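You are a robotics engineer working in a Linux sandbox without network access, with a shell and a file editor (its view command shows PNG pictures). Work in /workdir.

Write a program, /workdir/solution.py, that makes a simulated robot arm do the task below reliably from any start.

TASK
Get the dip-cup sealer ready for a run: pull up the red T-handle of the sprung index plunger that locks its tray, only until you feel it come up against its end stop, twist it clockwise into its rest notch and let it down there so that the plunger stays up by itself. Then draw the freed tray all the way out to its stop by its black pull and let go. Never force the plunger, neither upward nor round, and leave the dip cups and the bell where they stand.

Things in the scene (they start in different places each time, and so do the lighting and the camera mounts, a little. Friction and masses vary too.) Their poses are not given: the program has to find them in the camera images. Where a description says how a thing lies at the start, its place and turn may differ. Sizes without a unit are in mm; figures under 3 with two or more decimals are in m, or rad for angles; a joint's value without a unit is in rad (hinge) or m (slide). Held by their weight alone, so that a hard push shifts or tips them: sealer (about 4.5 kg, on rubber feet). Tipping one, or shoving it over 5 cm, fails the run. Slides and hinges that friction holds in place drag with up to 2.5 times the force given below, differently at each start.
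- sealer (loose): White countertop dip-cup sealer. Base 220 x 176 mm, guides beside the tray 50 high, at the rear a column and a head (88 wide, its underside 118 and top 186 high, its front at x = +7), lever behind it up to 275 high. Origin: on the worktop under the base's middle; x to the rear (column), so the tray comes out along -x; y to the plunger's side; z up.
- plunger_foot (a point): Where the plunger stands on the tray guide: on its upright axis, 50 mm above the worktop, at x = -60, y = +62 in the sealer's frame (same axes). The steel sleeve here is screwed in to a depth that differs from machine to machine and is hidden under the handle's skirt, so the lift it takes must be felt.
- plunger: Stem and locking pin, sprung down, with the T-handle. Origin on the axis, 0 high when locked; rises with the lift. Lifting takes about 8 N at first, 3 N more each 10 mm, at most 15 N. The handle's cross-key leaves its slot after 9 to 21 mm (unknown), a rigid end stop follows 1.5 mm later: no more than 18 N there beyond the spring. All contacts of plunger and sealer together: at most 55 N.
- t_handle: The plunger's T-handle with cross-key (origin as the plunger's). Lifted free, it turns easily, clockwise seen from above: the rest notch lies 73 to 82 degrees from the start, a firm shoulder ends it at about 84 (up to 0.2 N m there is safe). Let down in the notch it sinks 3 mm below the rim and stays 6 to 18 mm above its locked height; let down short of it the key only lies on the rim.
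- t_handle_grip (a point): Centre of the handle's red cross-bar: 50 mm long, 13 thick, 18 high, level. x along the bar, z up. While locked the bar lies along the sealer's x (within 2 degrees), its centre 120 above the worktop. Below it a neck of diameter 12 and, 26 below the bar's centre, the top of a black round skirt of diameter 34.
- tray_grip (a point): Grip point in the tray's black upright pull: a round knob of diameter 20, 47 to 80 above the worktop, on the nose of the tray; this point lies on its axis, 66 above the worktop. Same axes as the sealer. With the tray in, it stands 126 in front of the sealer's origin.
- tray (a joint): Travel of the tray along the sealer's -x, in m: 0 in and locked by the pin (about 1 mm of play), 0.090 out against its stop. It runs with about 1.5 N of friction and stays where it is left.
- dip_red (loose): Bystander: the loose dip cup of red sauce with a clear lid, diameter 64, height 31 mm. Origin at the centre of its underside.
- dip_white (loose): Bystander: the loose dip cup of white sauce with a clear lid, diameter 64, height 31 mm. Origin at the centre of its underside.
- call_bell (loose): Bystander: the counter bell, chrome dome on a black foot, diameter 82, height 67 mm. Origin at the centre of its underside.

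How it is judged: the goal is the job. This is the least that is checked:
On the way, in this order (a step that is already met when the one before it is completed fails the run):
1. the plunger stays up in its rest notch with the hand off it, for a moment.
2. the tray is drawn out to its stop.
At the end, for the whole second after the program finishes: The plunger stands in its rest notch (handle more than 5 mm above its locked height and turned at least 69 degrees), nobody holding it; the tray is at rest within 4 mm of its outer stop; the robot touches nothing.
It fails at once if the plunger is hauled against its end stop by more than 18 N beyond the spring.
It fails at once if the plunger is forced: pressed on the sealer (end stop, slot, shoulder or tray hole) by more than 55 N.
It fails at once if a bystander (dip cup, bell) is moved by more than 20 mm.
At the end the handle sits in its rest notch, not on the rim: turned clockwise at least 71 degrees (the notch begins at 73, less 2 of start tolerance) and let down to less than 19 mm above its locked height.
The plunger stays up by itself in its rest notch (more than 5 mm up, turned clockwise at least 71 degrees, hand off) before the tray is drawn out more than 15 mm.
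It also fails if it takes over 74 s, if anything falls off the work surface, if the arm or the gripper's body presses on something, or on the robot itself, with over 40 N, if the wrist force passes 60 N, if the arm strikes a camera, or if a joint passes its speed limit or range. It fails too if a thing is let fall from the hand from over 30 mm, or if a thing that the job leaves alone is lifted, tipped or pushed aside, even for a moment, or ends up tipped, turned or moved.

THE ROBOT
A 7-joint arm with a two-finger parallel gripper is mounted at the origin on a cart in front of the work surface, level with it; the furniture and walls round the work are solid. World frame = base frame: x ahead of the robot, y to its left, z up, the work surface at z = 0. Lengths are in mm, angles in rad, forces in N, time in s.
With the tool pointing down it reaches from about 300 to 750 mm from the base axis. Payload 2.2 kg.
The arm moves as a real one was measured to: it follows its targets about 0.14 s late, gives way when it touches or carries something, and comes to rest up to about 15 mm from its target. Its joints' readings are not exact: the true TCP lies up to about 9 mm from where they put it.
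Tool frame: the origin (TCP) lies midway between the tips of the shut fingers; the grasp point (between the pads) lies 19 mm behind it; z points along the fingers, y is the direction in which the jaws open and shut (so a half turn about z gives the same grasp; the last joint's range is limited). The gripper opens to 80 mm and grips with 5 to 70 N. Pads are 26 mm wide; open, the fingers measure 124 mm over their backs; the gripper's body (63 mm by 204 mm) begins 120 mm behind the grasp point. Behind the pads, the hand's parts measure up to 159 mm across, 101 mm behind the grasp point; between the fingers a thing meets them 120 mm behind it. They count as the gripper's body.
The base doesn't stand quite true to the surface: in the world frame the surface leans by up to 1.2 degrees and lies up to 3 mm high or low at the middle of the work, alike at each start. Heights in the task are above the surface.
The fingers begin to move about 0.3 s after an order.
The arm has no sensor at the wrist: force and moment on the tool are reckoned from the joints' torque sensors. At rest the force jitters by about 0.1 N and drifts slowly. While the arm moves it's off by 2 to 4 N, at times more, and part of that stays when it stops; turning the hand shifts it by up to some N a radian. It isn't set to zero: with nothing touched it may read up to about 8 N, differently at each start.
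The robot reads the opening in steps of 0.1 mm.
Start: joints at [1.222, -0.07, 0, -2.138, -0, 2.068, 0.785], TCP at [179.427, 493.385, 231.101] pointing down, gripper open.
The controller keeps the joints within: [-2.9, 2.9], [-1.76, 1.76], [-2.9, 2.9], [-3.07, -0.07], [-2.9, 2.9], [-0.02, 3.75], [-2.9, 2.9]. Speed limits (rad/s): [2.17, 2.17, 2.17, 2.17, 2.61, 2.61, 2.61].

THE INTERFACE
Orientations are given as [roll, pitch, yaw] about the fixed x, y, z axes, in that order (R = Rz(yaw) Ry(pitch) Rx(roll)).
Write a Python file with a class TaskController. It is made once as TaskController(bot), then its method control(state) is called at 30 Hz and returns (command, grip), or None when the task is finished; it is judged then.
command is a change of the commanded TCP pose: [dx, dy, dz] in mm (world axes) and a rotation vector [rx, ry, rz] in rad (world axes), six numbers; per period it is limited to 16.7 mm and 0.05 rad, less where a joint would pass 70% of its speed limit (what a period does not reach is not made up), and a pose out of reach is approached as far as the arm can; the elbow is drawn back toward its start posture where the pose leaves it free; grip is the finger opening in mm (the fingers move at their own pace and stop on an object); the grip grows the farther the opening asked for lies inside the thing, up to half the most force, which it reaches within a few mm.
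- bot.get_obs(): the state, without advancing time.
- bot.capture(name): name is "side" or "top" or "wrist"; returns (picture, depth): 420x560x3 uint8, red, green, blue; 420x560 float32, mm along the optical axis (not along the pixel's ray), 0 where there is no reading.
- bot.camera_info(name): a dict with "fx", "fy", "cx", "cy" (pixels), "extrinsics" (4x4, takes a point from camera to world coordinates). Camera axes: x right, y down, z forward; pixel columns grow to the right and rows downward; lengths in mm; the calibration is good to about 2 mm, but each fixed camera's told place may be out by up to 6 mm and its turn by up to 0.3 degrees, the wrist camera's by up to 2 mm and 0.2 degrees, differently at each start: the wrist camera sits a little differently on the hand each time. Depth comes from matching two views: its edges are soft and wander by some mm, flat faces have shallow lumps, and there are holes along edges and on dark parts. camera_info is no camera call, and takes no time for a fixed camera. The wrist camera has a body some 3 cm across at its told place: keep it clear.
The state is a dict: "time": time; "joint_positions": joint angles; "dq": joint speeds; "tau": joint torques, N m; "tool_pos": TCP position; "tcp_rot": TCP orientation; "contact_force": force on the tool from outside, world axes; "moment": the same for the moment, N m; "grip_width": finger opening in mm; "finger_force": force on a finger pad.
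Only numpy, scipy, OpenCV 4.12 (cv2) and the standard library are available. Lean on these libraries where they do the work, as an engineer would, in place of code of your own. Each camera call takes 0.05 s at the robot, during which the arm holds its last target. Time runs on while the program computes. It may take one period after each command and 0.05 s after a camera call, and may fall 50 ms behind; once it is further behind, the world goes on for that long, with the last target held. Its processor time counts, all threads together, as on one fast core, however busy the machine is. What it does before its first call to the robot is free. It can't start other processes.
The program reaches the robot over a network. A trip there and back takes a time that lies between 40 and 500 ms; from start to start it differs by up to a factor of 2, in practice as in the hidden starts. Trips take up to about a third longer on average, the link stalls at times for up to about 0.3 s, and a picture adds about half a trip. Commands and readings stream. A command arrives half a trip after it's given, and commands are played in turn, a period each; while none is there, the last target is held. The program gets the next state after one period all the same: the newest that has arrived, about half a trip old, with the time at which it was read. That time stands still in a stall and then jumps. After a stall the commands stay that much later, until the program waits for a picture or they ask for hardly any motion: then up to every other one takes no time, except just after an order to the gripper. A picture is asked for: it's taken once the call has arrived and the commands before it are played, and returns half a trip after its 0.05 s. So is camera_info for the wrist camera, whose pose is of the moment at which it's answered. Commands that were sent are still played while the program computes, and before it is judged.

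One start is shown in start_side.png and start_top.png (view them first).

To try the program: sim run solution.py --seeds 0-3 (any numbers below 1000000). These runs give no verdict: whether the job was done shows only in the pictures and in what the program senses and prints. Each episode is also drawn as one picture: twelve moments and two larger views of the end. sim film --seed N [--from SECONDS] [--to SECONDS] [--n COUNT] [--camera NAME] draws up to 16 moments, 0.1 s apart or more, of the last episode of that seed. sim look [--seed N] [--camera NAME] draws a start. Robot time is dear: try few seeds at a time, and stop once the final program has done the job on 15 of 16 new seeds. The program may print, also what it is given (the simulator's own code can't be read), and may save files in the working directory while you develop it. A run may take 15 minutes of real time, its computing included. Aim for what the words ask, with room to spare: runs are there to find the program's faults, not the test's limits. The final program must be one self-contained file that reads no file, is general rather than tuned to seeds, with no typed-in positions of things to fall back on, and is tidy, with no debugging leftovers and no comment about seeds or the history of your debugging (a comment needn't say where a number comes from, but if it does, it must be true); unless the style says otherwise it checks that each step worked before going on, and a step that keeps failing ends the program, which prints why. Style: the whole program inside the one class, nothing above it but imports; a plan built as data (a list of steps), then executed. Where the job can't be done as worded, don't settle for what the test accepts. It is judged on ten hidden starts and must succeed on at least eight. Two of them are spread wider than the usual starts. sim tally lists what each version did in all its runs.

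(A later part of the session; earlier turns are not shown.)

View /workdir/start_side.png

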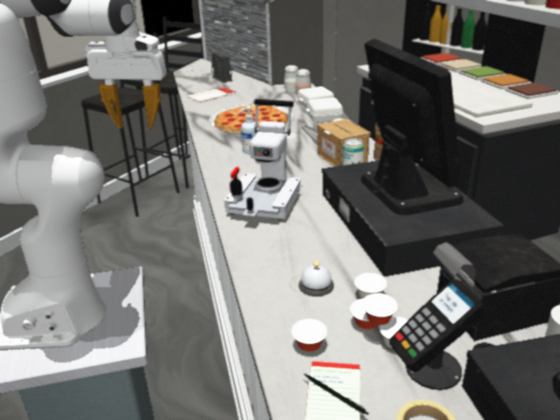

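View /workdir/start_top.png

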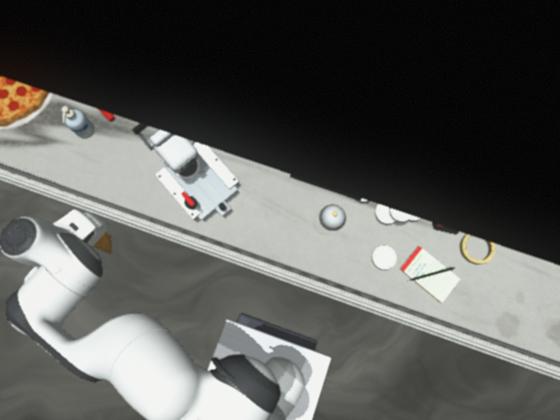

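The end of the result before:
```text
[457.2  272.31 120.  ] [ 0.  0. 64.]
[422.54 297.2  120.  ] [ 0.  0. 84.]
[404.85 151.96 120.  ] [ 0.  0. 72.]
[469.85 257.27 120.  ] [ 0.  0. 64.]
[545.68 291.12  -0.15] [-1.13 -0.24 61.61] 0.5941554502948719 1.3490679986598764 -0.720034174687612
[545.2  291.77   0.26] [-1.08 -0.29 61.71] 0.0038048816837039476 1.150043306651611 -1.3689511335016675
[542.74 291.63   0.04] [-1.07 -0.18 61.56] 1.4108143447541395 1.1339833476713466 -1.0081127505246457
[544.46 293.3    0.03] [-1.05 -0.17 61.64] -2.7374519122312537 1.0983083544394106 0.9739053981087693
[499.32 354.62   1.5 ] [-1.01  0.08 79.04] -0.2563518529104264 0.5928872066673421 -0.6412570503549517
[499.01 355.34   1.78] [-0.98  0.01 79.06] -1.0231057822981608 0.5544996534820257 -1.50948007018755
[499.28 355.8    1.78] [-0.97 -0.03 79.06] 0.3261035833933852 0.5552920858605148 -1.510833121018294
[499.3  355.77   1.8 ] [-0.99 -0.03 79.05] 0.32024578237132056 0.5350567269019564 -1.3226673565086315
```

```bash
cd /workdir; cat > dev/go.sh <<'E'
cd /workdir; cat solution.py dev/tail.py > dev/logged.py; sim run dev/logged.py --seeds $1
E
cat > dev/tr.py <<'E'
import sys,pickle,glob,os,numpy as np
from scipy.spatial.transform import Rotation as R
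np.set_printoptions(precision=1,suppress=True,linewidth=200,floatmode='fixed')
f=sys.argv[1];log,sh=pickle.load(open(f,'rb'));n=int(sys.argv[2])
for step,st,cp,cq,tare,o,aq,g in log[::n]:
    if not any(k in step for k in sys.argv[3:]): continue
    A=R.from_quat(aq);L=lambda p:A.apply(p-o,inverse=True)
    e=lambda r:np.degrees((A.inv()*r*R.from_euler('x',np.pi)).as_euler('xyz'))
    print('%.2f %-8s'%(st['time'],step[:8]),'c',L(cp),'%.1f'%e(R.from_quat(cq))[2],'p',L(st['tool_pos']),e(R.from_euler('xyz',st['tcp_rot'])),'F',A.apply(st['contact_force']-tare,inverse=True),'Mz %.2f w %.1f ff %.0f'%(st['moment'][2],st['grip_width'],st['finger_force']))
E
bash dev/go.sh 1; python3 dev/tr.py $(ls -t data/r_*|head -1) 6 grasp lift twist let draw
```

```text
seed 1: ran (48.35 s, 0.06 s of it while the program computed)
  peaks (forces smoothed over 0.04 s; joint_speed as a share of its limit): {'wrist_N': 22.51, 'joint_speed': 0.52}
  printed:
      0.0 find sealer      [486.6 364.3   0. ] [ 0.  0. 80.]
      4.9 measure sealer   o [499.2 354.9   1.5] r [-1.000e+00  7.000e-02  7.901e+01] turn -0.3 lift 0.6 travel -0.5
     11.8 grasp handle     at [-59.4  62.3 103.3] turn -0.3 w 10.8 F [ 0.6 -0.5 -1.2]
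     18.4 lift to end stop d [ 6.5  0.4 23.3] turn -0.4 w 10.8 F [  7.9  -2.8 -20.9]
     22.3 twist to notch   d [ 6.9  0.9 23.4] turn 77.8 w 11.1 F [  4.6   2.3 -20.9]
     31.5 check plunger    o [498.7 353.6   1.3] r [-1.    0.11 79.11] turn 78.4 lift 10.1 travel -1.0
     36.1 grasp pull       at [-124.5    0.4   51.7] turn 0.1 w 16.8 F [-3.3 -0.4  4.6]
     40.8 draw tray        d [-90.7   0.1  -0.5] turn -0.2 w 16.8 F [8.  4.8 3. ]
     46.9 check tray       o [498.5 354.3   1.3] r [-0.98  0.1  79.23] turn 78.4 lift 10.0 travel 88.3
    Done: handle turned 78.4 deg and 10.0 mm up, tray 88.3 mm out.
seed 1 drawn, picture: /workdir/pics/film_7_1.png
1 run
5.02 grasp ha c [-117.2   51.5  195.4] 0.9 p [-125.3   49.9  198.5] [0.8 0.9 0.6] F [-0.3 -0.2 -0.3] Mz -0.02 w 80.0 ff 0
5.22 grasp ha c [-93.8  55.8 180.4] 0.7 p [-124.6   50.1  198.6] [0.7 0.9 0.6] F [ 0.3 -1.0  0.3] Mz -0.05 w 80.0 ff 0
5.41 grasp ha c [-69.0  60.3 164.4] 0.4 p [-113.8   52.9  195.0] [0.4 0.3 1.3] F [-2.4 -1.1  1.5] Mz -0.11 w 78.9 ff 0
5.61 grasp ha c [-60.0  62.0 158.6] 0.3 p [-92.4  59.6 177.9] [-0.1  0.2  1.6] F [-0.4 -0.3 -0.9] Mz -0.05 w 61.0 ff 0
5.81 grasp ha c [-60.0  62.0 158.6] 0.3 p [-73.5  64.7 159.8] [-0.3  0.5  1.5] F [-1.3 -0.7 -1.6] Mz -0.13 w 48.4 ff 0
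6.02 grasp ha c [-60.0  62.0 150.0] 0.3 p [-67.2  63.9 154.5] [-0.2  0.8  1.5] F [ 0.5  1.0 -0.3] Mz 0.04 w 48.0 ff 0
6.22 grasp ha c [-60.0  62.0 131.1] 0.3 p [-66.3  63.2 155.1] [-0.3  0.6  1.5] F [0.4 1.2 0.4] Mz 0.04 w 48.0 ff 0
6.42 grasp ha c [-60.0  62.0 112.2] 0.3 p [-63.9  61.3 147.8] [-0.4  0.5  1.5] F [1.2 0.3 1.2] Mz -0.01 w 48.0 ff 0
6.62 grasp ha c [-60.0  62.0 103.6] 0.3 p [-62.4  60.6 127.3] [-0.4  0.6  1.5] F [ 1.0 -0.5  0.8] Mz -0.10 w 48.0 ff 0
6.81 grasp ha c [-60.0  62.0 103.6] 0.3 p [-62.6  60.7 108.6] [-0.3  0.8  1.5] F [ 2.2 -1.9  0.9] Mz -0.18 w 48.0 ff 0
7.02 grasp ha c [-60.0  62.0 103.6] 0.3 p [-62.7  60.5 102.3] [-0.2  0.9  1.5] F [ 1.4 -2.5  1.1] Mz -0.24 w 48.0 ff 0
7.21 grasp ha c [-59.2  62.5 104.0] -0.0 p [-62.5  60.4 102.3] [-0.2  0.9  1.5] F [ 0.6 -1.7  1.1] Mz -0.20 w 48.0 ff 0
7.42 grasp ha c [-58.6  62.9 104.4] -0.3 p [-61.9  60.5 102.4] [-0.1  0.8  1.4] F [-0.0 -0.6  1.3] Mz -0.12 w 48.0 ff 0
7.62 grasp ha c [-58.2  63.4 104.7] -0.6 p [-60.9  60.6 102.6] [-0.1  0.5  1.1] F [0.7 0.1 0.5] Mz -0.05 w 48.0 ff 0
7.81 grasp ha c [-58.1  63.8 105.0] -0.8 p [-60.0  60.6 102.8] [-0.0  0.3  0.8] F [ 0.4 -1.5  1.6] Mz -0.18 w 48.0 ff 0
8.01 grasp ha c [-58.2  64.2 105.2] -0.9 p [-59.3  60.7 102.9] [0.0 0.2 0.6] F [-0.5 -2.2  1.4] Mz -0.25 w 48.0 ff 0
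8.22 grasp ha c [-58.5  64.6 105.5] -0.9 p [-58.9  60.8 103.0] [0.0 0.1 0.4] F [ 0.3 -1.7  1.5] Mz -0.20 w 48.0 ff 0
8.42 grasp ha c [-58.9  64.9 105.7] -1.0 p [-58.7  60.8 103.0] [0.0 0.1 0.3] F [-0.1 -1.1  1.7] Mz -0.16 w 48.0 ff 0
8.62 grasp ha c [-59.3  65.3 105.9] -1.0 p [-58.7  60.9 102.9] [0.0 0.0 0.3] F [-0.0 -0.6  1.7] Mz -0.11 w 48.0 ff 0
8.82 grasp ha c [-59.6  65.6 106.1] -0.9 p [-58.8  61.1 102.6] [0.1 0.0 0.3] F [ 0.1 -0.4  1.9] Mz -0.10 w 48.0 ff 0
9.02 grasp ha c [-60.0  65.9 106.5] -0.9 p [-59.0  61.2 102.3] [0.1 0.0 0.3] F [ 0.0 -0.2  1.4] Mz -0.07 w 48.0 ff 0
9.22 grasp ha c [-60.2  66.1 106.9] -0.9 p [-59.0  61.4 102.2] [0.1 0.0 0.3] F [-0.2 -0.4  1.9] Mz -0.11 w 48.0 ff 0
9.42 grasp ha c [-60.5  66.2 107.4] -0.9 p [-59.1  61.5 102.1] [0.1 0.0 0.3] F [ 0.1 -0.2  1.6] Mz -0.08 w 48.0 ff 0
9.61 grasp ha c [-60.8  66.4 107.8] -0.9 p [-59.1  61.5 102.1] [0.1 0.0 0.3] F [ 0.2 -0.3  1.9] Mz -0.10 w 48.0 ff 0
9.82 grasp ha c [-61.1  66.5 108.3] -0.9 p [-59.0  61.5 102.0] [0.1 0.0 0.3] F [ 0.2 -0.1  2.0] Mz -0.07 w 48.0 ff 0
10.01 grasp ha c [-61.4  66.7 108.8] -0.9 p [-59.0  61.5 102.0] [0.1 0.0 0.3] F [-0.0 -0.0  1.8] Mz -0.08 w 48.0 ff 0
10.22 grasp ha c [-61.7  66.8 109.3] -0.9 p [-59.0  61.6 102.0] [0.1 0.0 0.3] F [-0.1 -0.3  1.8] Mz -0.10 w 48.0 ff 0
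10.42 grasp ha c [-62.0  66.9 109.7] -0.8 p [-59.0  61.6 102.2] [ 0.1 -0.0  0.3] F [-0.1 -0.4  1.9] Mz -0.10 w 48.0 ff 0
10.62 grasp ha c [-62.1  67.0 109.9] -0.8 p [-59.1  61.7 102.7] [ 0.1 -0.0  0.3] F [ 0.7 -1.1  1.2] Mz -0.13 w 48.0 ff 0
10.82 grasp ha c [-62.1  67.0 109.9] -0.8 p [-59.3  61.9 103.2] [ 0.1 -0.1  0.3] F [-0.0 -0.5 -0.1] Mz -0.19 w 48.0 ff 0
11.01 grasp ha c [-62.1  67.0 109.9] -0.8 p [-59.4  62.1 103.3] [ 0.1 -0.1  0.3] F [ 0.3 -0.8 -0.4] Mz -0.21 w 48.0 ff 0
11.22 grasp ha c [-62.1  67.0 109.9] -0.8 p [-59.4  62.1 103.3] [ 0.1 -0.1  0.3] F [ 0.3 -0.9 -0.5] Mz -0.20 w 47.9 ff 0
11.42 grasp ha c [-62.1  67.0 109.9] -0.8 p [-59.4  62.1 103.3] [ 0.1 -0.1  0.3] F [ 0.2 -0.9 -0.5] Mz -0.21 w 31.4 ff 0
11.62 grasp ha c [-62.1  67.0 109.9] -0.8 p [-59.4  62.2 103.3] [ 0.1 -0.1  0.3] F [-0.1 -0.3 -0.4] Mz -0.22 w 11.6 ff 16
11.82 grasp ha c [-62.1  67.0 109.9] -0.8 p [-59.4  62.3 103.3] [ 0.1 -0.1  0.3] F [-0.4 -0.6 -1.3] Mz -0.20 w 10.8 ff 35
12.02 lift to  c [-62.1  67.0 113.5] -0.8 p [-59.4  62.3 103.3] [ 0.1 -0.1  0.3] F [-0.6 -0.8 -1.3] Mz -0.22 w 10.8 ff 35
12.22 lift to  c [-62.1  67.0 117.1] -0.8 p [-59.4  62.3 103.4] [ 0.1 -0.1  0.3] F [-0.4 -0.9 -2.9] Mz -0.22 w 10.8 ff 35
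12.42 lift to  c [-62.1  67.0 120.7] -0.8 p [-59.3  62.2 103.6] [ 0.1 -0.1  0.3] F [-0.6 -0.5 -3.8] Mz -0.19 w 10.8 ff 35
12.62 lift to  c [-62.1  67.0 124.3] -0.8 p [-58.8  62.3 104.4] [ 0.0 -0.2  0.3] F [ 1.1  0.3 -4.0] Mz -0.09 w 10.8 ff 35
12.81 lift to  c [-62.1  67.0 127.9] -0.8 p [-58.1  62.4 105.4] [-0.0 -0.3  0.3] F [ 1.9  1.1 -6.4] Mz -0.00 w 10.8 ff 35
13.02 lift to  c [-62.1  67.0 129.7] -0.8 p [-57.1  62.6 106.8] [-0.1 -0.4  0.3] F [ 1.7 -1.0 -8.0] Mz -0.15 w 10.8 ff 35
13.22 lift to  c [-62.1  67.0 131.1] -0.8 p [-56.5  62.7 108.2] [-0.2 -0.5  0.3] F [ 2.3 -0.1 -8.4] Mz -0.04 w 10.8 ff 35
13.42 lift to  c [-62.1  67.0 132.5] -0.8 p [-56.6  62.7 109.2] [-0.2 -0.5  0.3] F [ 3.0 -1.2 -8.3] Mz -0.11 w 10.8 ff 35
13.61 lift to  c [-62.1  67.0 133.9] -0.8 p [-56.5  62.7 110.0] [-0.2 -0.5  0.3] F [ 3.7 -1.6 -9.1] Mz -0.12 w 10.8 ff 35
13.81 lift to  c [-62.1  67.0 135.3] -0.8 p [-56.6  62.7 110.9] [-0.2 -0.6  0.3] F [  4.5  -2.2 -10.6] Mz -0.15 w 10.8 ff 35
14.02 lift to  c [-62.1  67.0 136.7] -0.8 p [-56.5  62.7 111.9] [-0.3 -0.6  0.3] F [  4.9  -1.6 -11.2] Mz -0.09 w 10.8 ff 35
14.22 lift to  c [-62.1  67.0 138.1] -0.8 p [-56.4  62.8 112.9] [-0.3 -0.6  0.4] F [  5.4  -2.2 -11.1] Mz -0.12 w 10.8 ff 35
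14.42 lift to  c [-62.1  67.0 139.5] -0.8 p [-56.4  62.8 113.8] [-0.3 -0.6  0.4] F [  4.6  -0.8 -11.5] Mz -0.02 w 10.8 ff 35
14.62 lift to  c [-62.1  67.0 140.9] -0.8 p [-56.4  62.8 114.7] [-0.3 -0.7  0.4] F [  5.4  -1.2 -12.3] Mz -0.02 w 10.8 ff 35
14.82 lift to  c [-62.1  67.0 142.3] -0.8 p [-56.4  62.9 115.6] [-0.3 -0.7  0.4] F [  5.2  -1.6 -11.8] Mz -0.06 w 10.8 ff 35
15.02 lift to  c [-62.1  67.0 143.7] -0.8 p [-56.2  62.9 116.6] [-0.4 -0.7  0.4] F [  4.6  -1.5 -12.0] Mz -0.05 w 10.8 ff 35
15.22 lift to  c [-62.1  67.0 145.1] -0.8 p [-56.0  62.9 117.7] [-0.4 -0.7  0.4] F [  4.1  -1.6 -12.3] Mz -0.08 w 10.8 ff 35
15.41 lift to  c [-62.1  67.0 146.5] -0.8 p [-55.8  62.8 118.6] [-0.3 -0.7  0.4] F [  4.7  -1.8 -13.0] Mz -0.08 w 10.8 ff 35
15.62 lift to  c [-62.1  67.0 147.9] -0.8 p [-55.6  62.8 119.7] [-0.3 -0.7  0.4] F [  3.8  -1.4 -13.9] Mz -0.07 w 10.8 ff 35
15.82 lift to  c [-62.1  67.0 149.3] -0.8 p [-55.4  62.8 120.7] [-0.3 -0.7  0.4] F [  5.1  -0.7 -14.3] Mz 0.02 w 10.8 ff 35
16.02 lift to  c [-62.1  67.0 150.7] -0.8 p [-55.2  62.8 121.6] [-0.3 -0.7  0.4] F [  4.3   0.3 -13.2] Mz 0.09 w 10.8 ff 35
16.22 lift to  c [-62.1  67.0 152.1] -0.8 p [-55.0  62.8 122.6] [-0.3 -0.7  0.4] F [  4.1  -0.3 -12.9] Mz 0.03 w 10.8 ff 35
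16.42 lift to  c [-62.1  67.0 153.5] -0.8 p [-54.8  62.8 123.6] [-0.3 -0.7  0.4] F [  4.3  -1.0 -13.8] Mz -0.02 w 10.8 ff 35
16.61 lift to  c [-62.1  67.0 154.9] -0.8 p [-54.3  62.8 124.1] [-0.3 -0.7  0.4] F [  5.5  -0.7 -13.8] Mz 0.02 w 10.8 ff 35
16.82 lift to  c [-62.1  67.0 156.3] -0.8 p [-53.7  62.7 124.7] [-0.3 -0.7  0.4] F [  5.3  -0.5 -14.4] Mz 0.03 w 10.8 ff 35
17.02 lift to  c [-62.1  67.0 157.7] -0.8 p [-53.2  62.7 125.3] [-0.3 -0.7  0.4] F [  5.4  -0.7 -15.0] Mz 0.02 w 10.8 ff 35
17.21 lift to  c [-62.1  67.0 159.1] -0.8 p [-52.8  62.7 125.8] [-0.4 -0.7  0.4] F [  7.6  -0.8 -15.5] Mz 0.06 w 10.8 ff 35
17.41 lift to  c [-62.1  67.0 160.5] -0.8 p [-52.5  62.7 126.2] [-0.3 -0.7  0.5] F [  7.3  -1.9 -17.3] Mz -0.01 w 10.8 ff 35
17.62 lift to  c [-62.1  67.0 161.9] -0.8 p [-52.5  62.7 126.3] [-0.3 -0.7  0.5] F [  7.7  -2.1 -18.2] Mz -0.00 w 10.8 ff 35
17.82 lift to  c [-62.1  67.0 163.3] -0.8 p [-52.5  62.8 126.4] [-0.3 -0.7  0.5] F [  8.4  -2.2 -19.1] Mz 0.01 w 10.8 ff 35
18.02 lift to  c [-62.1  67.0 164.7] -0.8 p [-52.5  62.8 126.4] [-0.3 -0.7  0.5] F [  8.6  -2.1 -20.1] Mz 0.04 w 10.8 ff 35
18.22 lift to  c [-62.1  67.0 164.4] -0.8 p [-52.6  62.8 126.5] [-0.3 -0.7  0.5] F [  8.3  -2.6 -20.8] Mz 0.01 w 10.8 ff 35
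18.42 twist to c [-62.1  67.0 162.4] -0.9 p [-52.9  62.7 126.6] [-0.3 -0.6  0.4] F [  7.8  -2.3 -20.7] Mz 0.04 w 10.8 ff 35
18.62 twist to c [-62.1  67.0 162.4] -2.0 p [-53.1  62.6 126.6] [-0.3 -0.6  0.4] F [  7.7  -2.0 -20.7] Mz 0.05 w 10.8 ff 35
18.81 twist to c [-62.1  67.0 162.4] -4.6 p [-53.1  62.6 126.6] [-0.3 -0.6  0.1] F [  7.6  -2.8 -21.4] Mz -0.01 w 10.8 ff 35
19.02 twist to c [-62.1  67.0 162.4] -8.5 p [-53.1  62.6 126.6] [-0.2 -0.6 -1.6] F [  6.0  -3.6 -21.0] Mz -0.11 w 10.8 ff 35
19.21 twist to c [-62.1  67.0 162.4] -13.5 p [-53.0  62.6 126.6] [-0.2 -0.6 -4.5] F [  7.0  -3.5 -20.8] Mz -0.07 w 10.8 ff 35
19.42 twist to c [-62.1  67.0 162.4] -19.3 p [-53.0  62.7 126.6] [-0.1 -0.7 -9.0] F [  6.6  -3.8 -22.0] Mz -0.08 w 10.8 ff 35
19.62 twist to c [-62.1  67.0 162.4] -25.8 p [-53.0  62.7 126.6] [ -0.1  -0.7 -14.3] F [  6.3  -3.1 -20.4] Mz -0.04 w 10.8 ff 35
19.82 twist to c [-62.1  67.0 162.4] -32.7 p [-52.9  62.8 126.6] [ -0.0  -0.7 -20.4] F [  5.3  -3.0 -21.0] Mz -0.09 w 10.9 ff 35
20.01 twist to c [-62.1  67.0 162.4] -39.8 p [-52.9  62.8 126.6] [  0.1  -0.7 -26.7] F [  5.2  -2.9 -21.6] Mz -0.09 w 10.9 ff 35
20.22 twist to c [-62.1  67.0 162.4] -46.9 p [-52.8  62.9 126.6] [  0.2  -0.7 -34.1] F [  3.6  -0.9 -20.9] Mz -0.09 w 11.0 ff 35
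20.42 twist to c [-62.1  67.0 162.4] -53.8 p [-52.7  62.9 126.6] [  0.2  -0.6 -41.2] F [  4.4  -2.1 -21.5] Mz -0.11 w 11.0 ff 35
20.62 twist to c [-62.1  67.0 162.4] -60.3 p [-52.7  62.9 126.6] [  0.3  -0.6 -48.3] F [  2.3  -1.1 -20.0] Mz -0.24 w 11.1 ff 35
20.81 twist to c [-62.1  67.0 162.4] -66.1 p [-52.6  63.0 126.6] [  0.4  -0.6 -54.9] F [  2.5  -0.8 -19.9] Mz -0.25 w 11.1 ff 35
21.02 twist to c [-62.1  67.0 162.4] -71.1 p [-52.6  63.0 126.6] [  0.4  -0.5 -61.4] F [  3.4  -0.5 -19.8] Mz -0.20 w 11.1 ff 35
21.22 twist to c [-62.1  67.0 162.4] -75.0 p [-52.6  63.0 126.6] [  0.4  -0.5 -66.9] F [  2.7  -0.2 -20.2] Mz -0.29 w 11.1 ff 35
21.42 twist to c [-62.1  67.0 162.4] -77.6 p [-52.6  63.0 126.6] [  0.4  -0.5 -71.5] F [  3.9   1.7 -18.9] Mz -0.20 w 11.1 ff 35
21.62 twist to c [-62.1  67.0 162.4] -78.7 p [-52.6  63.1 126.6] [  0.4  -0.5 -75.0] F [  3.7   1.6 -19.8] Mz -0.26 w 11.1 ff 35
21.81 twist to c [-62.1  67.0 162.4] -78.8 p [-52.5  63.2 126.6] [  0.4  -0.5 -77.0] F [  5.2   1.0 -20.2] Mz -0.15 w 11.1 ff 35
22.01 twist to c [-62.1  67.0 162.4] -78.8 p [-52.5  63.2 126.6] [  0.4  -0.5 -77.7] F [  4.6   2.5 -21.0] Mz -0.24 w 11.1 ff 35
22.21 twist to c [-62.1  67.0 162.4] -78.8 p [-52.5  63.2 126.6] [  0.4  -0.5 -77.8] F [  4.6   2.4 -20.9] Mz -0.24 w 11.1 ff 35
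22.42 let hand c [-62.1  67.0 160.1] -78.8 p [-52.5  63.2 126.6] [  0.4  -0.5 -77.8] F [  4.6   2.3 -20.8] Mz -0.24 w 11.1 ff 35
22.61 let hand c [-62.1  67.0 157.3] -78.8 p [-52.5  63.2 126.6] [  0.4  -0.5 -77.8] F [  4.6   2.4 -20.6] Mz -0.24 w 11.1 ff 35
22.82 let hand c [-62.1  67.0 154.5] -78.8 p [-52.5  63.2 126.6] [  0.4  -0.5 -77.8] F [  4.6   2.3 -20.6] Mz -0.23 w 11.1 ff 35
23.02 let hand c [-62.1  67.0 151.7] -78.8 p [-52.5  63.2 126.6] [  0.4  -0.5 -77.8] F [  4.9   2.4 -20.4] Mz -0.20 w 11.1 ff 35
23.22 let hand c [-62.1  67.0 148.9] -78.8 p [-52.5  63.2 126.5] [  0.4  -0.5 -77.8] F [  5.0   2.1 -19.0] Mz -0.19 w 11.1 ff 35
23.42 let hand c [-62.1  67.0 146.1] -78.8 p [-52.6  63.2 126.4] [  0.4  -0.5 -77.9] F [  4.9   2.2 -17.5] Mz -0.22 w 11.1 ff 35
23.62 let hand c [-62.1  67.0 143.3] -78.8 p [-52.6  63.2 126.3] [  0.4  -0.5 -77.9] F [  4.9   2.6 -16.0] Mz -0.18 w 11.1 ff 35
23.82 let hand c [-62.1  67.0 140.5] -78.8 p [-52.6  63.2 126.0] [  0.4  -0.5 -77.9] F [  4.0   2.3 -14.3] Mz -0.20 w 11.1 ff 35
24.01 let hand c [-62.1  67.0 137.7] -78.8 p [-53.0  63.3 125.4] [  0.3  -0.5 -77.9] F [  3.6   2.7 -13.4] Mz -0.17 w 11.1 ff 35
24.22 let hand c [-62.1  67.0 134.9] -78.8 p [-53.6  63.3 124.6] [  0.3  -0.6 -77.9] F [  2.5   3.4 -11.9] Mz -0.22 w 11.1 ff 35
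24.41 let hand c [-62.1  67.0 132.1] -78.8 p [-54.0  63.4 123.5] [  0.3  -0.6 -77.9] F [  3.1   4.1 -12.0] Mz -0.17 w 11.1 ff 35
24.61 let hand c [-62.1  67.0 129.3] -78.8 p [-54.3  63.4 121.6] [  0.3  -0.7 -77.9] F [  2.7   2.6 -11.1] Mz -0.18 w 11.0 ff 35
24.82 let hand c [-62.1  67.0 126.5] -78.8 p [-54.6  63.4 119.4] [  0.3  -0.7 -78.0] F [ 1.7  3.4 -9.8] Mz -0.24 w 11.0 ff 35
25.02 let hand c [-62.1  67.0 123.7] -78.8 p [-55.5  63.4 118.3] [  0.3  -0.6 -78.0] F [ 1.3  2.6 -8.6] Mz -0.20 w 11.0 ff 35
25.22 let hand c [-62.1  67.0 121.2] -78.8 p [-56.2  63.4 117.4] [  0.3  -0.7 -78.0] F [ 1.5  3.2 -6.1] Mz -0.14 w 10.9 ff 35
25.41 let hand c [-62.1  67.0 119.3] -78.8 p [-57.0  63.4 116.4] [  0.3  -0.7 -78.1] F [ 0.3  3.7 -6.2] Mz -0.22 w 10.9 ff 35
25.62 let hand c [-62.1  67.0 117.4] -78.8 p [-57.9  63.4 115.5] [  0.3  -0.7 -78.1] F [-0.3  3.4 -6.1] Mz -0.21 w 10.9 ff 35
25.81 let hand c [-62.1  67.0 115.7] -78.8 p [-58.5  63.4 114.8] [  0.2  -0.7 -78.1] F [ 0.2  3.2 -5.0] Mz -0.14 w 10.8 ff 35
26.01 let hand c [-62.1  67.0 114.3] -78.8 p [-59.0  63.4 114.2] [  0.2  -0.7 -78.2] F [-0.9  2.9 -4.0] Mz -0.20 w 10.8 ff 35
26.22 let hand c [-62.1  67.0 112.9] -78.8 p [-59.6  63.4 113.5] [  0.2  -0.7 -78.2] F [-1.1  4.1 -4.4] Mz -0.19 w 10.8 ff 35
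26.42 let hand c [-62.1  67.0 111.7] -78.8 p [-59.9  63.4 113.1] [  0.2  -0.7 -78.2] F [-2.5  3.7 -3.3] Mz -0.28 w 10.8 ff 35
26.61 let hand c [-62.1  67.0 110.7] -78.8 p [-59.9  63.3 113.1] [  0.2  -0.7 -78.2] F [-2.7  4.2 -2.6] Mz -0.28 w 10.8 ff 35
26.82 let hand c [-62.1  67.0 109.7] -78.8 p [-59.9  63.3 113.0] [  0.2  -0.7 -78.2] F [-3.2  4.3 -1.4] Mz -0.31 w 10.8 ff 35
27.01 let hand c [-62.1  67.0 108.7] -78.8 p [-59.9  63.2 113.0] [  0.2  -0.8 -78.2] F [-3.2  4.6 -1.2] Mz -0.30 w 10.8 ff 35
27.22 let hand c [-62.1  67.0 108.3] -78.8 p [-59.9  63.2 112.9] [  0.3  -0.8 -78.2] F [-3.8  4.6 -0.3] Mz -0.34 w 10.8 ff 35
27.42 let hand c [-62.1  67.0 108.3] -78.8 p [-59.9  63.2 112.9] [  0.3  -0.8 -78.2] F [-3.7  4.8 -0.2] Mz -0.32 w 10.8 ff 35
27.62 let hand c [-62.1  67.0 108.3] -78.8 p [-59.9  63.2 112.7] [  0.3  -0.8 -78.2] F [-3.3  4.7 -0.8] Mz -0.35 w 12.6 ff 4
27.81 let hand c [-62.1  67.0 108.3] -78.8 p [-62.1  65.8 110.1] [  0.1  -0.5 -78.2] F [-1.0  7.5  0.1] Mz -0.17 w 29.8 ff 0
28.02 let hand c [-62.2  66.9 115.6] -78.8 p [-62.8  66.4 109.4] [  0.0  -0.4 -78.1] F [-0.5  7.3 -1.2] Mz -0.13 w 47.0 ff 0
28.22 let hand c [-62.4  66.7 143.9] -78.8 p [-62.8  66.4 109.4] [  0.0  -0.4 -78.1] F [-0.5  7.0 -1.6] Mz -0.13 w 48.0 ff 0
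28.41 let hand c [-62.6  66.5 174.0] -78.8 p [-62.0  65.7 113.5] [  0.0  -0.5 -78.2] F [-3.6  8.3 -3.6] Mz -0.39 w 48.0 ff 0
31.66 grasp pu c [-127.2   34.1  190.7] -0.1 p [-120.2   37.4  194.2] [ 0.3 -0.0 -0.8] F [ 0.4  0.7 -1.4] Mz -0.08 w 80.0 ff 0
31.87 grasp pu c [-125.9   14.1  166.8] -0.0 p [-121.0   37.2  193.8] [ 0.3  0.0 -0.8] F [ 0.7  2.1 -0.5] Mz 0.02 w 80.0 ff 0
32.07 grasp pu c [-125.1    0.4  150.4] -0.0 p [-124.8   30.2  186.9] [ 0.1 -0.1 -0.7] F [-0.9  1.4 -0.1] Mz -0.07 w 76.0 ff 0
32.27 grasp pu c [-125.0    0.0  150.0] 0.0 p [-128.3   15.1  162.8] [-0.2  0.0 -0.5] F [-1.5  1.5 -0.0] Mz -0.04 w 56.9 ff 0
32.47 grasp pu c [-125.0   -0.0  147.5] 0.0 p [-129.9    6.8  145.6] [ 0.1  0.6 -0.5] F [-0.0 -0.2  0.6] Mz -0.06 w 48.2 ff 0
32.67 grasp pu c [-125.0    0.0  136.0] 0.0 p [-128.3    4.3  145.7] [-0.0  0.6 -0.5] F [0.2 0.1 0.3] Mz -0.05 w 48.0 ff 0
32.86 grasp pu c [-125.0    0.0  118.2] 0.0 p [-127.7    3.7  144.9] [-0.1  0.5 -0.5] F [-0.7  0.0  1.0] Mz -0.09 w 48.0 ff 0
33.07 grasp pu c [-125.0    0.0   97.5] 0.0 p [-126.2    1.1  134.1] [-0.3  0.5 -0.5] F [0.6 0.5 1.8] Mz -0.01 w 48.0 ff 0
33.27 grasp pu c [-125.0    0.0   77.4] 0.0 p [-126.0    0.1  113.6] [-0.3  0.7 -0.4] F [ 0.2 -1.3 -0.5] Mz -0.17 w 48.0 ff 0
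33.47 grasp pu c [-125.0    0.0   61.3] 0.0 p [-126.4   -0.1   91.6] [-0.3  0.8 -0.4] F [0.9 0.5 0.2] Mz 0.00 w 48.0 ff 0
33.67 grasp pu c [-125.0    0.0   52.6] 0.0 p [-126.7   -0.2   72.3] [-0.3  0.9 -0.3] F [ 0.4 -0.2 -1.5] Mz -0.07 w 48.0 ff 0
33.87 grasp pu c [-125.0    0.0   52.0] 0.0 p [-126.8   -0.4   58.2] [-0.3  1.0 -0.3] F [ 0.3  0.0 -1.4] Mz -0.05 w 48.0 ff 0
34.07 grasp pu c [-125.0    0.0   52.0] 0.0 p [-126.8   -0.4   52.0] [-0.2  1.0 -0.3] F [-0.3 -1.6 -0.5] Mz -0.20 w 48.0 ff 0
34.27 grasp pu c [-124.7    0.1   52.0] 0.1 p [-126.7   -0.4   51.9] [-0.2  1.0 -0.3] F [ 0.2 -1.3  0.4] Mz -0.17 w 48.0 ff 0
34.47 grasp pu c [-124.2    0.2   52.1] 0.2 p [-126.5   -0.5   51.9] [-0.2  1.0 -0.3] F [-0.6 -0.9  0.8] Mz -0.15 w 48.0 ff 0
34.67 grasp pu c [-123.9    0.4   52.1] 0.2 p [-125.9   -0.9   52.0] [-0.2  0.7 -0.2] F [-0.2 -0.3  1.0] Mz -0.10 w 48.0 ff 0
34.87 grasp pu c [-123.8    0.6   52.1] 0.3 p [-125.3   -1.2   52.2] [-0.1  0.5 -0.1] F [ 0.3 -1.2 -0.1] Mz -0.16 w 48.0 ff 0
35.07 grasp pu c [-123.8    0.6   52.1] 0.3 p [-124.8   -1.4   52.3] [-0.0  0.3 -0.0] F [0.2 0.3 0.3] Mz -0.11 w 48.0 ff 0
35.27 grasp pu c [-123.8    0.6   52.1] 0.3 p [-124.7   -1.3   52.2] [-0.0  0.2 -0.0] F [0.4 0.6 0.6] Mz -0.09 w 48.0 ff 0
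35.47 grasp pu c [-123.8    0.6   52.1] 0.3 p [-124.6   -1.2   52.2] [-0.0  0.2 -0.0] F [-0.0  1.2  0.7] Mz -0.06 w 48.0 ff 0
35.67 grasp pu c [-123.8    0.6   52.1] 0.3 p [-124.5   -1.2   52.2] [-0.0  0.2 -0.0] F [0.2 1.0 0.4] Mz -0.06 w 34.7 ff 0
35.87 grasp pu c [-123.8    0.6   52.1] 0.3 p [-124.4    0.6   51.5] [ 0.2  0.2 -0.0] F [-2.7  2.2  6.8] Mz -0.05 w 16.8 ff 35
36.07 draw tra c [-123.9    0.6   52.1] 0.3 p [-124.5    0.4   51.7] [ 0.2  0.2 -0.1] F [-1.0  3.1  4.7] Mz -0.06 w 16.8 ff 35
36.27 draw tra c [-126.6    0.6   52.1] 0.3 p [-124.4    0.4   51.7] [ 0.2  0.1 -0.1] F [-0.9  3.3  4.8] Mz -0.04 w 16.8 ff 35
36.47 draw tra c [-132.9    0.6   52.1] 0.3 p [-124.5    0.4   51.6] [ 0.2  0.1 -0.1] F [-0.4  3.7  4.7] Mz -0.05 w 16.8 ff 35
36.67 draw tra c [-141.8    0.6   52.1] 0.3 p [-124.6    0.4   51.6] [0.3 0.1 0.0] F [1.6 3.8 4.0] Mz -0.09 w 16.8 ff 35
36.87 draw tra c [-150.8    0.6   52.1] 0.3 p [-126.2    0.4   51.5] [ 0.3 -0.1  0.1] F [2.1 4.4 4.8] Mz -0.09 w 16.8 ff 35
37.06 draw tra c [-159.8    0.6   52.1] 0.3 p [-133.3    0.4   51.5] [ 0.4 -0.2  0.1] F [3.7 3.5 5.4] Mz -0.14 w 16.8 ff 35
37.27 draw tra c [-168.8    0.6   52.1] 0.3 p [-143.0    0.4   51.5] [ 0.4 -0.2  0.1] F [4.0 4.0 3.4] Mz -0.10 w 16.8 ff 35
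37.47 draw tra c [-177.8    0.6   52.1] 0.3 p [-151.8    0.5   51.4] [ 0.4 -0.2  0.1] F [3.6 2.9 4.1] Mz -0.18 w 16.8 ff 35
37.67 draw tra c [-186.8    0.6   52.1] 0.3 p [-160.4    0.5   51.4] [ 0.4 -0.2  0.2] F [3.0 3.7 3.0] Mz -0.13 w 16.8 ff 35
37.87 draw tra c [-195.8    0.6   52.1] 0.3 p [-169.5    0.5   51.4] [ 0.5 -0.2  0.2] F [4.6 4.3 3.2] Mz -0.06 w 16.8 ff 35
38.06 draw tra c [-204.5    0.6   52.1] 0.3 p [-178.3    0.5   51.3] [ 0.5 -0.2  0.2] F [4.3 3.4 3.5] Mz -0.13 w 16.8 ff 35
38.27 draw tra c [-210.3    0.6   52.1] 0.3 p [-187.8    0.5   51.3] [ 0.5 -0.2  0.2] F [4.7 1.0 3.6] Mz -0.31 w 16.8 ff 35
38.47 draw tra c [-213.7    0.6   52.1] 0.3 p [-196.1    0.5   51.2] [ 0.5 -0.2  0.2] F [2.9 3.2 3.7] Mz -0.15 w 16.8 ff 35
38.66 draw tra c [-215.8    0.6   52.1] 0.3 p [-201.2    0.5   51.2] [ 0.5 -0.2  0.2] F [4.1 2.5 4.9] Mz -0.18 w 16.8 ff 35
38.86 draw tra c [-217.6    0.6   52.1] 0.3 p [-204.2    0.5   51.2] [ 0.5 -0.2  0.1] F [3.7 3.2 4.0] Mz -0.13 w 16.8 ff 35
39.07 draw tra c [-219.4    0.6   52.1] 0.3 p [-206.3    0.5   51.2] [ 0.6 -0.2  0.1] F [4.0 2.6 4.3] Mz -0.15 w 16.8 ff 35
39.26 draw tra c [-221.2    0.6   52.1] 0.3 p [-208.2    0.5   51.2] [ 0.6 -0.2  0.1] F [4.6 4.1 4.3] Mz -0.05 w 16.8 ff 35
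39.47 draw tra c [-223.0    0.6   52.1] 0.3 p [-210.3    0.5   51.2] [ 0.6 -0.2  0.1] F [3.8 4.5 3.9] Mz -0.03 w 16.8 ff 35
39.66 draw tra c [-224.8    0.6   52.1] 0.3 p [-212.2    0.5   51.2] [ 0.6 -0.2  0.1] F [4.3 3.9 4.2] Mz -0.06 w 16.8 ff 35
39.86 draw tra c [-226.6    0.6   52.1] 0.3 p [-214.2    0.5   51.2] [ 0.6 -0.2  0.1] F [2.8 5.4 3.4] Mz 0.03 w 16.8 ff 35
40.07 draw tra c [-228.4    0.6   52.1] 0.3 p [-215.1    0.5   51.2] [ 0.6 -0.2  0.1] F [4.4 4.6 3.5] Mz -0.05 w 16.8 ff 35
40.27 draw tra c [-230.2    0.6   52.1] 0.3 p [-215.1    0.5   51.1] [ 0.5 -0.3  0.2] F [5.3 5.1 3.2] Mz -0.02 w 16.8 ff 35
40.47 draw tra c [-232.0    0.6   52.1] 0.3 p [-215.1    0.5   51.1] [ 0.5 -0.4  0.2] F [6.5 5.2 3.3] Mz 0.00 w 16.8 ff 35
40.67 draw tra c [-233.8    0.6   52.1] 0.3 p [-215.1    0.5   51.1] [ 0.4 -0.5  0.2] F [7.5 4.8 3.4] Mz -0.04 w 16.8 ff 35
40.87 let pull c [-234.5    0.6   52.1] 0.3 p [-215.1    0.5   51.1] [ 0.4 -0.6  0.2] F [8.6 4.5 2.8] Mz -0.06 w 16.8 ff 35
41.06 let pull c [-232.8    0.6   52.1] 0.3 p [-215.1    0.5   51.1] [ 0.4 -0.7  0.3] F [9.2 4.0 2.7] Mz -0.09 w 16.8 ff 35
41.27 let pull c [-231.0    0.6   52.1] 0.3 p [-215.1    0.5   51.1] [ 0.4 -0.7  0.3] F [8.3 3.8 3.2] Mz -0.08 w 16.8 ff 35
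41.46 let pull c [-229.5    0.6   52.1] 0.3 p [-215.1    0.5   51.1] [ 0.4 -0.7  0.2] F [7.5 3.9 3.6] Mz -0.06 w 16.8 ff 35
41.67 let pull c [-228.2    0.6   52.1] 0.3 p [-215.0    0.6   51.1] [ 0.4 -0.7  0.2] F [6.8 3.8 3.7] Mz -0.06 w 16.8 ff 35
41.87 let pull c [-227.1    0.6   52.1] 0.3 p [-215.0    0.6   51.1] [ 0.4 -0.7  0.2] F [6.0 3.6 3.9] Mz -0.07 w 16.8 ff 35
42.07 let pull c [-226.1    0.6   52.1] 0.3 p [-215.0    0.6   51.1] [ 0.4 -0.7  0.2] F [5.7 3.5 4.1] Mz -0.07 w 16.8 ff 35
42.26 let pull c [-225.1    0.6   52.1] 0.3 p [-215.0    0.6   51.1] [ 0.4 -0.7  0.2] F [5.2 3.5 4.3] Mz -0.05 w 16.8 ff 35
42.46 let pull c [-224.1    0.6   52.1] 0.3 p [-215.0    0.6   51.1] [ 0.4 -0.7  0.2] F [4.8 3.4 4.5] Mz -0.07 w 16.8 ff 35
42.66 let pull c [-223.1    0.6   52.1] 0.3 p [-214.9    0.6   51.1] [ 0.4 -0.7  0.2] F [4.5 3.3 4.4] Mz -0.06 w 16.8 ff 35
42.87 let pull c [-222.3    0.6   52.1] 0.3 p [-214.9    0.6   51.1] [ 0.4 -0.7  0.2] F [3.7 3.5 4.2] Mz -0.05 w 16.8 ff 35
43.07 let pull c [-222.3    0.6   52.1] 0.3 p [-214.9    0.6   51.1] [ 0.4 -0.7  0.2] F [3.3 3.3 4.4] Mz -0.05 w 16.8 ff 35
43.26 let pull c [-222.3    0.6   52.1] 0.3 p [-214.9    0.6   51.1] [ 0.4 -0.7  0.2] F [3.4 3.4 4.4] Mz -0.03 w 16.8 ff 35
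43.47 let pull c [-222.3    0.6   52.1] 0.3 p [-216.2    0.3   50.9] [ 0.4 -0.7  0.1] F [ 1.7 -0.4 -1.3] Mz -0.16 w 26.8 ff 0
43.67 let pull c [-222.2    0.6   53.2] 0.3 p [-219.0   -0.7   50.6] [ 0.5 -0.7 -0.3] F [ 0.4 -0.2 -2.3] Mz -0.15 w 45.7 ff 0
43.87 let pull c [-221.8    0.5   68.8] 0.3 p [-219.2   -0.8   50.6] [ 0.5 -0.7 -0.3] F [ 0.2 -0.5 -2.1] Mz -0.19 w 48.0 ff 0
44.07 let pull c [-221.1    0.2   96.7] 0.3 p [-219.1   -1.0   51.2] [ 0.4 -0.7 -0.3] F [ 0.7 -0.2 -2.6] Mz -0.14 w 48.0 ff 0
44.27 let pull c [-220.3   -0.1  129.6] 0.3 p [-219.0   -0.3   64.4] [ 0.6 -0.7 -0.3] F [ 0.8  0.1 -3.1] Mz -0.14 w 48.0 ff 0
44.46 let pull c [-219.5   -0.4  159.9] 0.3 p [-217.4   -1.3   94.9] [ 0.7 -0.8 -0.2] F [ 0.5 -0.8 -0.6] Mz -0.19 w 48.0 ff 0
44.66 let pull c [-219.0   -0.6  180.4] 0.3 p [-216.2   -1.7  131.0] [ 0.6 -1.0 -0.0] F [ 0.3 -0.2 -1.1] Mz -0.17 w 48.0 ff 0
```

View /workdir/pics/film_7_1.png

```bash
cd /workdir; sim film --seed 1 --from 11.5 --to 28 --n 16 --camera wrist
```

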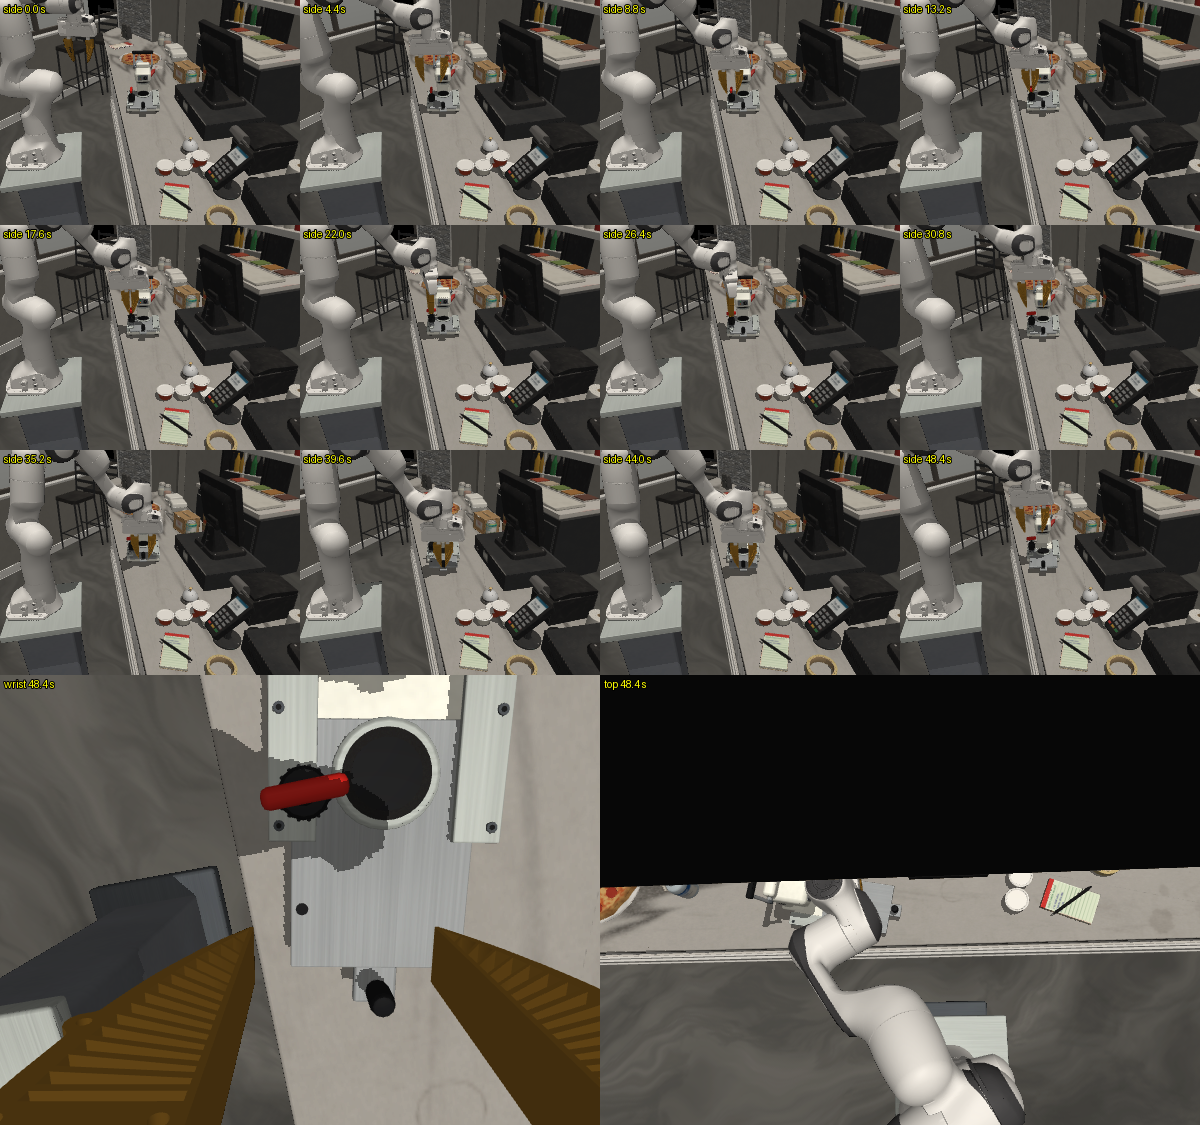

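```text
picture: /workdir/pics/part_0_1.png
```

View /workdir/pics/part_0_1.png

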